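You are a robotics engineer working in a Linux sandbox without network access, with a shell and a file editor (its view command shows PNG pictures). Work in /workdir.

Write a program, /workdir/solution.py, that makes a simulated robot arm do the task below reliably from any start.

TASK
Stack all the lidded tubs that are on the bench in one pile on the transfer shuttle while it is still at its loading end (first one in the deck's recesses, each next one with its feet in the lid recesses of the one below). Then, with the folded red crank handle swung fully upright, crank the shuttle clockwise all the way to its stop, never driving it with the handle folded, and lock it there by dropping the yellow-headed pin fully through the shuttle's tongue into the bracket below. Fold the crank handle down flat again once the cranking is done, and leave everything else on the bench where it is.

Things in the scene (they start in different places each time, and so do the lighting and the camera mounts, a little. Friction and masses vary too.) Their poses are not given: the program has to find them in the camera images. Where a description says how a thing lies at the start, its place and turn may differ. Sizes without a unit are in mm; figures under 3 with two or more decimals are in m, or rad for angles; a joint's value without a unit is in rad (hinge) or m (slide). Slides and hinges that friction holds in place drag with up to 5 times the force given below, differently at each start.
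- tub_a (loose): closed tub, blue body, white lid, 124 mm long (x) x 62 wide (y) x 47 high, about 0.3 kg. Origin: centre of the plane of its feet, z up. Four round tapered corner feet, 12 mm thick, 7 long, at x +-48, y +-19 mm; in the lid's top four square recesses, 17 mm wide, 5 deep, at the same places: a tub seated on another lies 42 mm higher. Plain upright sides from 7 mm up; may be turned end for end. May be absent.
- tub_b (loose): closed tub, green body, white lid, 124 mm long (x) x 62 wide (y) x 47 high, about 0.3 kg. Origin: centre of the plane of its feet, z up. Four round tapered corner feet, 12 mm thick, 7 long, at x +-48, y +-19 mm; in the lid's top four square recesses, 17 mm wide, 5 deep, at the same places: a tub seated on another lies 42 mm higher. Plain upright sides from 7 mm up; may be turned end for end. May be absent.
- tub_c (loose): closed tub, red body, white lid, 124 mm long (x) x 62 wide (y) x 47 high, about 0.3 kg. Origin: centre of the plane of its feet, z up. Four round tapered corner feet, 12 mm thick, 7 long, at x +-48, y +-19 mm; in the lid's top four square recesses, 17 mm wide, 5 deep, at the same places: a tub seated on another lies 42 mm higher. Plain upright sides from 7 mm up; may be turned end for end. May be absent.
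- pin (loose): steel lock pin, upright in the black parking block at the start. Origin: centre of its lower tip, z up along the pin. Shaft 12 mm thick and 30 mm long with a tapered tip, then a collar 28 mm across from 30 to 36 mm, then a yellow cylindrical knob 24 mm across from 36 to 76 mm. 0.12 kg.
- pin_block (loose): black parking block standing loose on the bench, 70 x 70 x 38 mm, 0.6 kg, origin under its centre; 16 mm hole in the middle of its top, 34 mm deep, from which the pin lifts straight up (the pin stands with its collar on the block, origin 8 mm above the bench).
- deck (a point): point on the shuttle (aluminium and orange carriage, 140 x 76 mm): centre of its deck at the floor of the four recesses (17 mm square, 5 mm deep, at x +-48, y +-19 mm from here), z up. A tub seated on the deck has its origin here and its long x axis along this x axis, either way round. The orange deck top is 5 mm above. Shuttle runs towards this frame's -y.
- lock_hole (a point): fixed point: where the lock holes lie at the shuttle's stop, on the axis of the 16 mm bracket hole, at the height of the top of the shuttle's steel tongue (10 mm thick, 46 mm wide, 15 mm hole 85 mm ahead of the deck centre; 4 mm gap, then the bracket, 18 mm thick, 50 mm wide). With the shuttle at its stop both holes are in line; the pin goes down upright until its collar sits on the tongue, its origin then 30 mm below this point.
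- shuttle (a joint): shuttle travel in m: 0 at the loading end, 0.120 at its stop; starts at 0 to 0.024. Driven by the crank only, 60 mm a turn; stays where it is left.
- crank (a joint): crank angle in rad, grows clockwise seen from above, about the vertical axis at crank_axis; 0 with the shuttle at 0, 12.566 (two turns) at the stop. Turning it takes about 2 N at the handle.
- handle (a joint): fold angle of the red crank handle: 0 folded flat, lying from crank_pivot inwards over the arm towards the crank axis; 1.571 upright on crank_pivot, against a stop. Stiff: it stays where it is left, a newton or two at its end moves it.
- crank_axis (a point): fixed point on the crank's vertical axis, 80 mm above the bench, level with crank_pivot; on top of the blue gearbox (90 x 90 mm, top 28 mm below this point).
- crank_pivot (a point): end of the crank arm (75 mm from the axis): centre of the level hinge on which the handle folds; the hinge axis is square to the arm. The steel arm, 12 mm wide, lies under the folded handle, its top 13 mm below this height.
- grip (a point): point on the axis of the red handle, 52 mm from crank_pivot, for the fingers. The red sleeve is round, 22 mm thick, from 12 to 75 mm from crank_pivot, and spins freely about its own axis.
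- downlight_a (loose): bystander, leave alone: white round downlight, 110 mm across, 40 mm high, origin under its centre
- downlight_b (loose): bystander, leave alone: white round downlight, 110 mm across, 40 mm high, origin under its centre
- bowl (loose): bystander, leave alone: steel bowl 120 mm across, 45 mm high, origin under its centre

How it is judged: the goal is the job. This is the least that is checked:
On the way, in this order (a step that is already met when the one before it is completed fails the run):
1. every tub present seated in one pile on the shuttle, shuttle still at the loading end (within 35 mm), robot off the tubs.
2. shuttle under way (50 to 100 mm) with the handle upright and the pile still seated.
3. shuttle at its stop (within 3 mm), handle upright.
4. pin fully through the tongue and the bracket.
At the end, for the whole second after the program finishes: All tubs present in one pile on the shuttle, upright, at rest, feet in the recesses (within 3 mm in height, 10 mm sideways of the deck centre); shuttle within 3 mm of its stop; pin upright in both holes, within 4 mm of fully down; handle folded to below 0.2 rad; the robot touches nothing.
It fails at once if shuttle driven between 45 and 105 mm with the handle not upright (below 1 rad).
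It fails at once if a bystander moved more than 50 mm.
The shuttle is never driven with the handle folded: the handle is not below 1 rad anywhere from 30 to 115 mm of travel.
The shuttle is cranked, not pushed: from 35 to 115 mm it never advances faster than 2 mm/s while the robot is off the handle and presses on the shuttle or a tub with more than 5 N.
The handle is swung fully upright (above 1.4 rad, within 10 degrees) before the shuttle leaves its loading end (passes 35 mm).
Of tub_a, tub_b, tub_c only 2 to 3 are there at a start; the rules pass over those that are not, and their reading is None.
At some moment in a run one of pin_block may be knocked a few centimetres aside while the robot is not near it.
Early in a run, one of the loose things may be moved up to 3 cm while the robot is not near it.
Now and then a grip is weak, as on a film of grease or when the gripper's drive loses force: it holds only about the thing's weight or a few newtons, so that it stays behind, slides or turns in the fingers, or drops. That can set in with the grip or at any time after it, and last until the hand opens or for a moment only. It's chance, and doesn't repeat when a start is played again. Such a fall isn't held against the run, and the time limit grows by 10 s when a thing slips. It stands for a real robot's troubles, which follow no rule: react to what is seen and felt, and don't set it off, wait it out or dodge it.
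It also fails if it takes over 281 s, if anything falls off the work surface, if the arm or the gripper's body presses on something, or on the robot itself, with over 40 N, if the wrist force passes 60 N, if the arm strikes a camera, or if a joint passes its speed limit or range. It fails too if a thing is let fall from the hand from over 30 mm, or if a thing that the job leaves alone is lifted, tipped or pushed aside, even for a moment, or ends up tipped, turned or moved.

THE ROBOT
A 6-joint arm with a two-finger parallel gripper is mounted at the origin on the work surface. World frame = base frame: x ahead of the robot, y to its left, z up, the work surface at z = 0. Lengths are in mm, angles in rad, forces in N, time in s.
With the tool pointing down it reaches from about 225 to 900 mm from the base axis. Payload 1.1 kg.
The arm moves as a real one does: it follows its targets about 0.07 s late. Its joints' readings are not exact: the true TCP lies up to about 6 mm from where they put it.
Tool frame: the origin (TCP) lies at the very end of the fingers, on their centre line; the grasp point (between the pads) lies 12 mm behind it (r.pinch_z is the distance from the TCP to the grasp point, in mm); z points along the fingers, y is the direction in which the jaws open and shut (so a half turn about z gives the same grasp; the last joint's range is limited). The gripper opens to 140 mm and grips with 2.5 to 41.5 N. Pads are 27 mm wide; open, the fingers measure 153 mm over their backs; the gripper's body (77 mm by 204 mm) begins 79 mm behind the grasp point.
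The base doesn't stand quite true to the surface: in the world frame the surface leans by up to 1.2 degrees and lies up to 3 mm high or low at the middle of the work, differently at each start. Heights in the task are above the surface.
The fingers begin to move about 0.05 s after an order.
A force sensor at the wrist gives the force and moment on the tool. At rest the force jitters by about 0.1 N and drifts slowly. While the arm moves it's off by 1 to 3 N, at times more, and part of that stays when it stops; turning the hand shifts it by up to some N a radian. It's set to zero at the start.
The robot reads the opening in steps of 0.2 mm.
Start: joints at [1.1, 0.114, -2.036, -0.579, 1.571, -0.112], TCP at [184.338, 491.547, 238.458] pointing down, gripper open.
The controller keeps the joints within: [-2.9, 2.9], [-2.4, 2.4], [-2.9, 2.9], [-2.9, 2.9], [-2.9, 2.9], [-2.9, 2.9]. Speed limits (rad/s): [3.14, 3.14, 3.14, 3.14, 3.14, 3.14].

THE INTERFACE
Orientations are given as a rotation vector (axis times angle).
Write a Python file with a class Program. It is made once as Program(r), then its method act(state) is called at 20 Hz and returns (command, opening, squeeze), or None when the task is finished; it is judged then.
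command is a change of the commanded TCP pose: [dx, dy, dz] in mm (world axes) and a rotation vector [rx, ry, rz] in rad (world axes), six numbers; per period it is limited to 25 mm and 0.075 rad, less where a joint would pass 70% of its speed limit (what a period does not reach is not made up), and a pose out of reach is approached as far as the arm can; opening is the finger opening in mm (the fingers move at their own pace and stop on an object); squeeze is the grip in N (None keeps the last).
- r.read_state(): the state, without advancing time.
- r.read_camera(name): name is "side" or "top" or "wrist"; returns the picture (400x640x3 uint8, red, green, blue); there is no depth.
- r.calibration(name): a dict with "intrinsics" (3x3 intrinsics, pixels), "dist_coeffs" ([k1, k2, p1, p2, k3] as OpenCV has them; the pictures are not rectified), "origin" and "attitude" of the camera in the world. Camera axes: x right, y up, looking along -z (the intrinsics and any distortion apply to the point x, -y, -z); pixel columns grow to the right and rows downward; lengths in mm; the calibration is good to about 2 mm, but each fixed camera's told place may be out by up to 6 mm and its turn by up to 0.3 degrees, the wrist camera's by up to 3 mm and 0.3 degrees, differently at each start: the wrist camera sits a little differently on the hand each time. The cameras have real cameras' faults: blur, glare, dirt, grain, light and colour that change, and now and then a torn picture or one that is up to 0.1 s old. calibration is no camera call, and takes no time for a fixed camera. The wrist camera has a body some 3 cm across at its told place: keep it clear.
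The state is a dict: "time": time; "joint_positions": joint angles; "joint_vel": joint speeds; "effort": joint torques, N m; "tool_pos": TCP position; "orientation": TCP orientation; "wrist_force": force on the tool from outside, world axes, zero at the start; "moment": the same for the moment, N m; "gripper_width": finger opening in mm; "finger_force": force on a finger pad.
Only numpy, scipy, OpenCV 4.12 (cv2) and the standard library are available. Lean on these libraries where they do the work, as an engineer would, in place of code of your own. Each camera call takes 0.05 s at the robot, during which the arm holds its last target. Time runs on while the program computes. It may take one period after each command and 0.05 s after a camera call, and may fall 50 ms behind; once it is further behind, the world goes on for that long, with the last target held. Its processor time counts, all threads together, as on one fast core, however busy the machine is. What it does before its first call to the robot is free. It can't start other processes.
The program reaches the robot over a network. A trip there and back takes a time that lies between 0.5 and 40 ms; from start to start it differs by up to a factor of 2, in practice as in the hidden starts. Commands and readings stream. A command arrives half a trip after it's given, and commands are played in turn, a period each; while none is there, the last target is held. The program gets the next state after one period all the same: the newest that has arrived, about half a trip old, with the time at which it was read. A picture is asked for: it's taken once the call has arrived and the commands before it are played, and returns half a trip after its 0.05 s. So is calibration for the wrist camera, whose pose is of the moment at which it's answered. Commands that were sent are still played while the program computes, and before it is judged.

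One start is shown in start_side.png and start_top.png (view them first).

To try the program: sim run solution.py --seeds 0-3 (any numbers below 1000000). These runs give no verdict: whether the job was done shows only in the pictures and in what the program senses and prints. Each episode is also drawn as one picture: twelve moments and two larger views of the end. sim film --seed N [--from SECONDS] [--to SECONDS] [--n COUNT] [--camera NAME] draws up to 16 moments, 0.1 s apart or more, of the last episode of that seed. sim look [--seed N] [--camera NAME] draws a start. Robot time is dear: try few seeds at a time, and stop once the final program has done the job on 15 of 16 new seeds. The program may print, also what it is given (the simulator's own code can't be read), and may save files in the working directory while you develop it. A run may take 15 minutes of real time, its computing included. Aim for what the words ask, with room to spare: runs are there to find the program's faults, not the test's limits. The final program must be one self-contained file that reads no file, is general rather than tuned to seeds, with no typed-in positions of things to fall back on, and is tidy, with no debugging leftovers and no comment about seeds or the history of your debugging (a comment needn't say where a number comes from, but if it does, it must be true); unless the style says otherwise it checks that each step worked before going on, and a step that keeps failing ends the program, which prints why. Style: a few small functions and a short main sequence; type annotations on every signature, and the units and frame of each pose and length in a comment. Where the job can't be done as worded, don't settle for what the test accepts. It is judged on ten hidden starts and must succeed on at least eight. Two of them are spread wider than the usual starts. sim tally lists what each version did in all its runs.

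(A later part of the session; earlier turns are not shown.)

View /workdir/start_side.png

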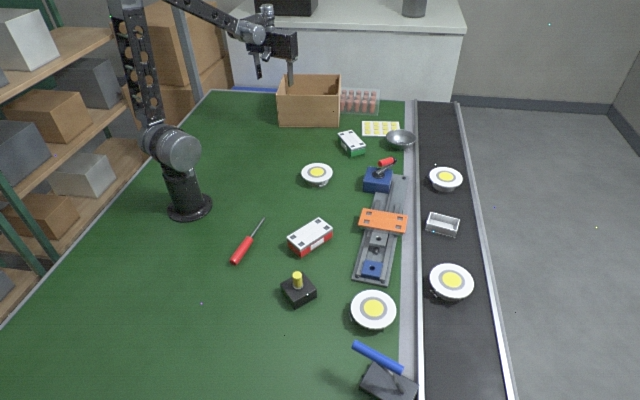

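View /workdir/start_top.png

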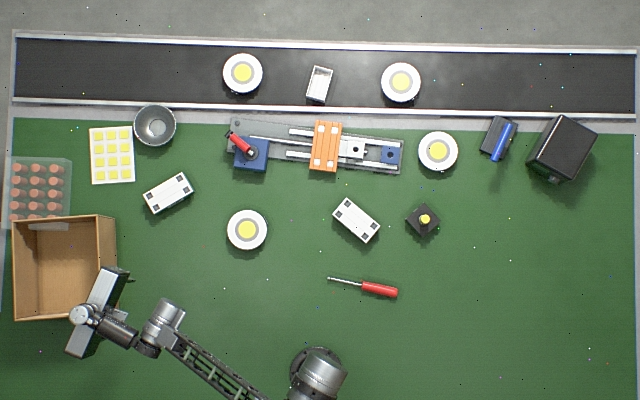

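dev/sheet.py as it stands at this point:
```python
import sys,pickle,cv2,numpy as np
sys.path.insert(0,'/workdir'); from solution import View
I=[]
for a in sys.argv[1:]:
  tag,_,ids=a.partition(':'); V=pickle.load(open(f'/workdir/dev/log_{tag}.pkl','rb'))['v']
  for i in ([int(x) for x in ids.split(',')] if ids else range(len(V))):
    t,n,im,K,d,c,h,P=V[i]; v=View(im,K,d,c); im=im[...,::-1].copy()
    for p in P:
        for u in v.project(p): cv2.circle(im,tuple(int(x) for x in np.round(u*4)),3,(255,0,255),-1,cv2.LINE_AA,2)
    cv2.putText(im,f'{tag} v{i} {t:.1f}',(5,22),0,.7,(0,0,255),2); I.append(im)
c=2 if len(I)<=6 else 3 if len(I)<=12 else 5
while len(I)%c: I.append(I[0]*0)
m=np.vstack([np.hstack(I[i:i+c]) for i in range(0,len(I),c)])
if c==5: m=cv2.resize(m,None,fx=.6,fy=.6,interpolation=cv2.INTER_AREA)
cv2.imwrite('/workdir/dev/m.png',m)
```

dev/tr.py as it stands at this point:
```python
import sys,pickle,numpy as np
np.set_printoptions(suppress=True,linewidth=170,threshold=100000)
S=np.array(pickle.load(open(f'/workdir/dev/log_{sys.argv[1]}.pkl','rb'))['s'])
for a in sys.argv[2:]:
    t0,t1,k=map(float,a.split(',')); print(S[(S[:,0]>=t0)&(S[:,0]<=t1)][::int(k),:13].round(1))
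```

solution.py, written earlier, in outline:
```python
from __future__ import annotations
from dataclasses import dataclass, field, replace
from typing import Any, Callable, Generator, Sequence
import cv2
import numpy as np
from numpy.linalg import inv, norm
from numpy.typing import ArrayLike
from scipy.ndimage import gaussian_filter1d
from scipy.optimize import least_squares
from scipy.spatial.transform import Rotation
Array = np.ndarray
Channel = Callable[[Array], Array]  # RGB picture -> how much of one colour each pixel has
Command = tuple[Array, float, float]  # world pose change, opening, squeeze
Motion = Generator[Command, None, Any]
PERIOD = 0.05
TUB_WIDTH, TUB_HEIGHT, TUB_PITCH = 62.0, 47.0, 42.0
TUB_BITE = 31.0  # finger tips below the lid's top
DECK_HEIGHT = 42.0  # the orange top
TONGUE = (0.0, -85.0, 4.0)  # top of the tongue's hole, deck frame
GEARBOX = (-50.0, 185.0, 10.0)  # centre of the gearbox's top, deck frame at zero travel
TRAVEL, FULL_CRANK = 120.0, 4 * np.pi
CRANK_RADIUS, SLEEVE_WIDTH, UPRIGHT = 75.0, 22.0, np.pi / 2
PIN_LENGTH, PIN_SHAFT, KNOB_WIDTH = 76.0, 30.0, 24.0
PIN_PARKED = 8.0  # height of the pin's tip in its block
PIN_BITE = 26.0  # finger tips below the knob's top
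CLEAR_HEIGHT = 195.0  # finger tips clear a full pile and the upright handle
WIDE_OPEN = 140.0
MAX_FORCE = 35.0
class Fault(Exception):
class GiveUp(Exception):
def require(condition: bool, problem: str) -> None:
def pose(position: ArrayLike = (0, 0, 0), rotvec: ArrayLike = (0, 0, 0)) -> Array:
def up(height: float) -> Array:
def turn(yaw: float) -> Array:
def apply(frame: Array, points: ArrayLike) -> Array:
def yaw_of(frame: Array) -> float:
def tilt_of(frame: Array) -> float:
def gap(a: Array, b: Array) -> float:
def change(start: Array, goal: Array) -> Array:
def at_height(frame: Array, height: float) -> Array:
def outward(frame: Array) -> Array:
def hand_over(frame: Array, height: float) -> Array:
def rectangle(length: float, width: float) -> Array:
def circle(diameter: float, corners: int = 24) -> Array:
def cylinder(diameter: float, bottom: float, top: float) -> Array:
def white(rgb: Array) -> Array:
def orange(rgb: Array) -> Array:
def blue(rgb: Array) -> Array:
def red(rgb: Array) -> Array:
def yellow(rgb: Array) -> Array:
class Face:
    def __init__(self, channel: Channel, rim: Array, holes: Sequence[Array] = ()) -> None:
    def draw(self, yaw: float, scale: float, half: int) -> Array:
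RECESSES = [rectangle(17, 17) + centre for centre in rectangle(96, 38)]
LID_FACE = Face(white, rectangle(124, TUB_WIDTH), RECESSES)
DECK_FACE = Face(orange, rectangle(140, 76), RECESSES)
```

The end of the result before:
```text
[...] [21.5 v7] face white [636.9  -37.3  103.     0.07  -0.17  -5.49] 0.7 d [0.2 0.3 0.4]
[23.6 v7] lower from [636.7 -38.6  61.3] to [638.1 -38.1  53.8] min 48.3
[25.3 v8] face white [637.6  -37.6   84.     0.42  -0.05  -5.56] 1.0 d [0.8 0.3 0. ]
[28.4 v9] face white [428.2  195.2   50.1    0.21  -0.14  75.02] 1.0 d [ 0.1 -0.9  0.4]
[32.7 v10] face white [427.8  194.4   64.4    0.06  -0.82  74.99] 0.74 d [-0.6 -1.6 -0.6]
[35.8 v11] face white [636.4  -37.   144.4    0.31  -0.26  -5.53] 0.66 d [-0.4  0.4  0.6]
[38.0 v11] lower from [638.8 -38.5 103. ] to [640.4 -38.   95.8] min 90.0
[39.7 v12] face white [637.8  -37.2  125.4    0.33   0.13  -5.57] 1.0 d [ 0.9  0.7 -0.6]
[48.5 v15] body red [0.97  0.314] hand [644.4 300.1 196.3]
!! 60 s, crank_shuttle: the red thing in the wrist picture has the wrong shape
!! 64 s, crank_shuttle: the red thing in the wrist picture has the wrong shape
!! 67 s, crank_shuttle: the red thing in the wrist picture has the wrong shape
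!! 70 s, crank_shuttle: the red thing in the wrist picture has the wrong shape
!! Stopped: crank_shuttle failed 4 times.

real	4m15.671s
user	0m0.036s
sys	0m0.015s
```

```bash
cd /workdir; python3 dev/sheet.py 15225:18,20,21 85852:14,15,16,17 6552:22,23 65672:18,19,31
```

View /workdir/dev/m.png

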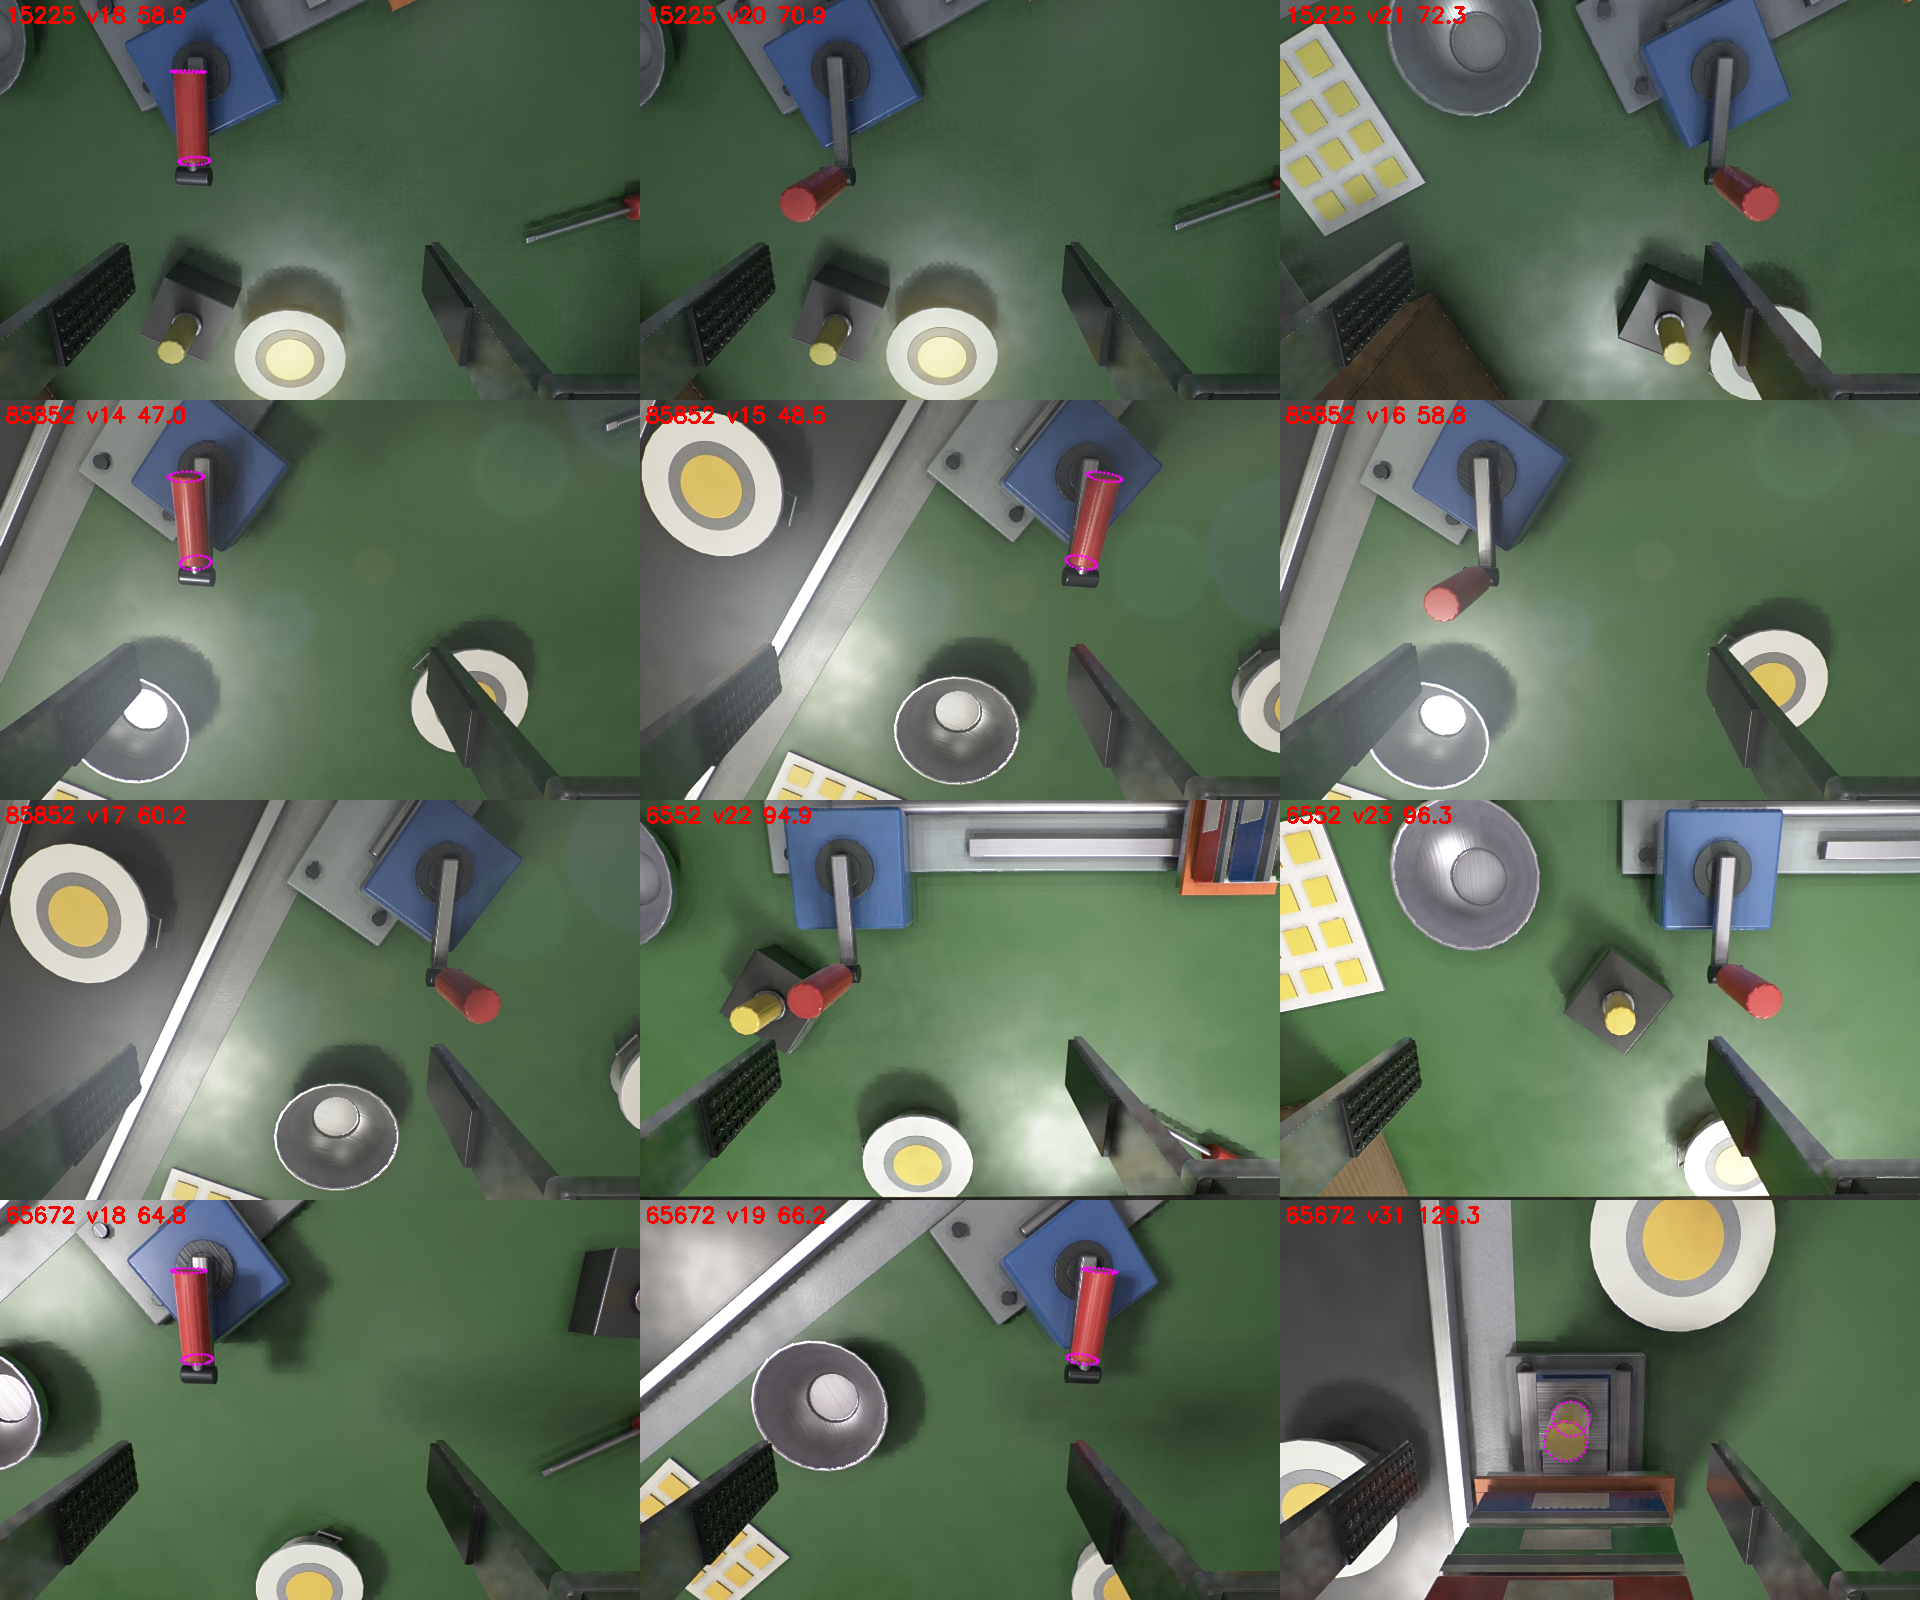

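```bash
cd /workdir/dev; cat > t3.py <<'E'
import sys,pickle;sys.path.insert(0,'..')
import solution as S
from solution import *
np.set_printoptions(suppress=True,linewidth=170)
S.require=lambda c,p:None
ls=S.least_squares;R=[]
def l(*a,**k): R.append(ls(*a,**k));return R[-1]
S.least_squares=l
def ext(colour,inside):
    level = np.percentile(colour[inside > 0], 70)
    blob = np.uint8(colour > np.maximum(0.5*cv2.dilate(colour,np.ones((5,5))),max(0.15 * level, 8))) & cv2.dilate(inside, np.ones((51, 51)))
    blob = cv2.morphologyEx(blob, cv2.MORPH_OPEN, np.ones((5, 5)))
    labels = cv2.connectedComponents(cv2.morphologyEx(blob, cv2.MORPH_CLOSE, np.ones((7, 7))))[1]
    overlap = np.bincount(labels[inside > 0], minlength=2)[1:]
    return (np.argwhere(labels == 1 + overlap.argmax())[:, ::-1] @ DIRECTIONS).max(axis=0)
def vs(tag,ids):
    V=pickle.load(open(f'log_{tag}.pkl','rb'))['v'];return [View(np.float32(V[i][2]),*V[i][3:6]) for i in ids]
for e in (S.blob_extent,ext):
  S.blob_extent=e
  for tag,xy,yaw,L in [('15225',(521.6,261),6.51,[(18,.48),(20,.48)]),('85852',(604.2,159.6),-5.51,[(14,.97),(16,.97)]),('6552',(598.1,224.7),-5.35,[(18,2),(20,2),(22,0)]),('65672',(595.9,134.1),1.41,[(18,.7),(20,.7),(22,0),(34,0)])]:
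    sc=Scene(None,pose((*xy,80),(0,0,np.radians(yaw))),0)
    for i,c in L:
        x=fit_body(vs(tag,[i,i+1]),red,lambda x:apply(sc.handle(*x[:2]),SLEEVE)+x[2:],[(c,f,0,0,0) for f in np.linspace(0,1.57,8)],(.3,.5,1,1,5))
        print(tag,i,x.round(2),R[-1].x[0].round(2),np.median(abs(R[-1].fun)).round(2),abs(R[-1].fun).max().round(1))
  for ids,p in [([27,28],(372,-140,8)),([29],(372,-140,24)),([30],(656,-254,55)),([31],(657,-253,16))]:
    print(measure_pin(vs('65672',ids),pose(p),0,10).round(1),R[-1].x[0].round(2),np.median(abs(R[-1].fun)).round(2))
  for ids,p in [([25,26],(356,-342,8)),([27],(356,-342,22)),([28],(600,-111,70))]:
    print(measure_pin(vs('99787',ids),pose(p),0,10).round(1),R[-1].x[0].round(2),np.median(abs(R[-1].fun)).round(2))
E
python3 t3.py;  python3 tr.py 6552 89,94,4 102,107,4
```

```text
15225 18 [ 0.49  0.02  0.05 -0.23  4.47] -2.76 0.35 2.8
15225 20 [  0.53   1.35 -11.25   1.19  22.7 ] -14.64 4.14 14.6
85852 14 [ 0.98  0.24 -0.64  0.61  4.35] -3.04 0.61 3.0
85852 16 [  1.8    1.35 -52.02   8.6   13.  ] -7.15 2.73 52.0
6552 18 [ 2.06  0.05 -0.5   0.21  2.67] -2.42 0.44 2.4
6552 20 [ 2.06  1.6  -2.03 -0.77  4.69] -4.15 1.56 24.7
6552 22 [ 0.    1.55 -0.75  0.22  3.03] -2.9 0.77 7.0
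65672 18 [0.69 0.12 0.02 0.41 4.29] -2.85 0.46 2.9
65672 20 [ 0.73  1.57  0.1  -0.02  3.89] -3.18 1.04 29.0
65672 22 [0.01 1.58 1.33 0.15 3.31] -2.74 0.65 7.5
65672 34 [ 0.01 -0.01  0.46  0.3   4.39] -2.48 0.5 2.5
[ 371.8 -140.2   11.4] -3.01 1.36
[ 372.6 -138.7   20.2] -1.0 0.6
[ 656.2 -254.2   54.3] -2.26 0.65
[ 658.1 -251.8    8.8] -1.11 0.54
[ 355.  -342.7    6.3] -0.5 0.35
[ 357.3 -340.2   18.3] -0.74 0.32
[ 601.5 -109.3   66.1] -0.51 0.25
15225 18 [ 0.48  0.02  0.17 -0.01  3.78] -2.83 0.46 2.8
15225 20 [ 0.49  1.56  0.12 -0.07  3.06] -2.29 0.26 2.3
85852 14 [ 0.98  0.24 -0.82  0.29  2.99] -2.81 0.57 2.8
85852 16 [ 1.    1.58  0.25 -0.59  3.15] -2.39 0.63 4.1
6552 18 [ 2.06  0.05 -0.4   0.13  1.99] -2.44 0.4 2.4
6552 20 [ 2.05  1.57 -0.13 -0.14  0.52] -2.02 0.25 4.2
6552 22 [ 0.01  1.57  0.48 -0.09  1.35] -2.09 0.25 2.1
65672 18 [ 0.69  0.12 -0.18  0.19  3.38] -2.77 0.39 2.8
65672 20 [ 0.72  1.58  0.69 -0.49  1.92] -2.37 0.29 3.2
65672 22 [0.   1.58 0.8  0.07 2.06] -2.22 0.38 2.2
65672 34 [ 0.   -0.    0.47  0.06  3.06] -2.47 0.47 2.5
[ 371.7 -140.9    8.6] -1.51 0.43
[ 375.4 -140.2   24.4] 2.71 2.5
[ 659.4 -253.3   53.9] 2.64 2.36
[ 658.  -252.3    8.6] -0.46 0.17
[ 354.3 -343.8   10.3] -0.89 0.47
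[ 358.  -339.1   15.9] 0.63 0.74
[ 602.3 -108.3   64.3] 0.79 0.91
[[ 89.  600.8 150.3 117.9 612.7 151.1 115.3   1.6  -4.9   5.6  21.5  35.    0. ]
 [ 89.2 585.8 151.2 117.9 597.7 149.8 115.4   1.1  -1.7   5.7  21.5  35.    0. ]
 [ 89.4 571.4 155.2 118.  582.7 151.6 115.5   0.4  -1.8   6.9  21.5  35.    0. ]
 [ 89.6 558.  161.9 118.  568.4 156.5 115.7   0.6  -1.9   6.6  21.5  35.    0. ]
 [ 89.8 546.3 171.2 118.1 555.3 164.1 115.8   0.5  -1.3   6.8  21.5  35.    0. ]
 [ 90.  536.6 182.7 118.2 543.9 174.2 115.9  -0.4  -1.4   7.   21.5  35.    0. ]
 [ 90.2 529.6 195.6 118.3 534.8 186.4 115.9  -0.4  -1.7   6.3  21.5  35.    0. ]
 [ 90.4 526.  206.  118.3 528.7 199.3 116.    0.1  -0.    4.8  21.5  35.    0. ]
 [ 90.6 524.8 213.  118.3 525.9 208.6 116.1   2.7  -0.3   1.7  21.5  35.    0. ]
 [ 90.8 524.3 217.7 118.3 525.  215.1 116.   -1.4  -1.1   5.5  21.5  35.    0. ]
 [ 91.  524.  220.7 118.3 524.5 219.4 116.   -1.1  -0.3   5.5  21.5  35.    0. ]
 [ 91.2 524.  222.8 118.3 524.4 222.1 116.   -0.8  -0.5   5.2  21.5  35.    0. ]
 [ 91.4 523.9 224.8 118.3 524.3 224.1 116.   -0.5  -0.6   4.8  21.5  35.    0. ]
 [ 91.6 524.  226.8 118.3 524.4 226.  116.   -0.6  -0.7   4.9  21.5  35.    0. ]
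 [ 91.8 524.  228.8 118.3 524.4 228.1 115.9  -1.1  -0.3   5.4  21.5  35.    0. ]
 [ 92.  524.2 230.8 118.3 524.6 230.1 115.9  -1.3  -0.4   5.   21.5  35.    0. ]
 [ 92.2 524.4 232.8 118.3 524.7 231.8 115.9  -2.1  -2.4   6.5  21.5  35.    0. ]
 [ 92.4 524.6 234.3 118.5 524.9 232.1 115.8  -4.8  -6.4   9.7  21.5  35.    0. ]
 [ 92.6 524.5 234.1 118.5 524.9 232.2 115.8  -5.3  -7.9  10.3  21.5  35.    0. ]
 [ 92.8 524.  232.2 118.7 524.9 232.1 115.8  -5.3  -5.6  10.6  21.5  35.    0. ]
 [ 93.  524.  232.2 118.7 524.4 232.4 115.5   0.2   0.4  -0.   30.3   0.   37.5]
 [ 93.2 524.  232.2 118.7 524.2 232.9 115.5  -0.    0.3  -0.2  37.5   0.   37.5]
 [ 93.4 524.  232.2 131.2 524.2 232.9 115.7   0.    0.5  -0.9  37.5   0.   37.5]
 [ 93.6 524.  232.2 162.8 524.2 232.9 137.    0.6   1.    0.2  37.5   0.   37.5]
 [ 93.8 524.  232.2 175.3 526.5 233.7 167.    0.1   1.2   1.2  37.5   0.  140. ]
 [ 94.  524.  232.2 195.  524.3 233.  178.4   0.6   0.5  -0.6  66.4   0.  140. ]]
[[102.  523.5 232.1 151.2 525.5 232.7 153.7   0.6   0.8  -0.1  42.    0.   42. ]
 [102.2 523.5 232.1 144.2 525.2 232.7 147.    0.4   0.8   0.4  42.    0.   42. ]
 [102.4 523.5 232.1 136.8 525.  232.6 139.7   0.3   0.    0.1  42.    0.   42. ]
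 [102.6 523.5 232.1 129.8 524.9 232.8 132.3   0.5  -0.1  -0.1  42.    0.   42. ]
 [102.8 523.5 232.1 123.9 524.8 232.7 125.6  -0.    0.1  -0.7  42.    0.   42. ]
 [103.  523.5 232.1 119.9 524.7 232.7 120.3   0.2   0.6  -0.2  42.    0.   42. ]
 [103.2 523.5 232.1 118.1 524.7 232.7 116.9  -0.    0.6   0.1  42.    0.   42. ]
 [103.4 523.5 232.1 118.  524.7 232.7 115.9   0.3   0.4   0.   40.4   0.    0. ]
 [103.6 523.5 232.1 118.  524.9 232.  115.9  -2.2  -3.7   4.5  21.5  35.    0. ]
 [103.8 523.6 232.9 118.  524.9 232.  115.9  -2.2  -3.7   4.4  21.5  35.    0. ]
 [104.  523.8 234.9 118.  524.9 232.1 115.9  -2.2  -6.3   4.7  21.5  35.    0. ]
 [104.2 524.1 236.9 118.1 525.1 232.4 115.8  -5.8 -10.4   9.2  21.5  35.    0. ]
 [104.4 524.4 238.9 118.5 525.2 232.7 115.7  -7.9 -14.5  11.5  21.5  35.    0. ]
 [104.6 524.7 240.8 119.1 525.3 232.9 115.7  -8.7 -18.2  12.1  21.5  35.    0. ]
 [104.8 524.7 240.8 119.1 525.4 233.1 115.7  -9.4 -20.   12.7  21.5  35.1   0. ]
 [105.  524.5 233.9 118.6 525.5 232.9 115.7  -9.  -17.1  12.   21.5  35.    0. ]
 [105.2 524.5 233.1 118.5 525.5 232.2 115.7   0.3  -4.1  -0.7  23.2   1.7  37.5]
 [105.4 524.5 233.1 118.5 525.  233.9 115.8  -0.2   0.5  -0.1  37.3   0.   37.5]
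 [105.6 524.5 233.1 124.4 525.4 234.  116.2   0.    0.7  -0.1  37.5   0.   37.5]
 [105.8 524.5 233.1 156.  524.7 233.7 128.2   0.1   0.1  -1.   37.5   0.   37.5]
 [106.  524.5 233.1 170.3 527.  234.5 162.5   0.1   0.1   1.4  37.5   0.  140. ]
 [106.2 524.5 233.1 193.2 525.1 233.8 172.6  -0.    0.4  -1.4  56.    0.  140. ]
 [106.4 518.6 219.2 195.  527.1 234.2 194.   -0.3   0.8   0.9  98.8   0.  140. ]
 [106.6 501.8 179.5 195.  515.4 208.8 191.8  -0.6  -0.8  -0.6 136.7   0.  140. ]
 [106.8 495.9 165.6 195.  499.7 171.4 192.8  -0.5  -0.1  -0.4 139.6   0.  140. ]]
```

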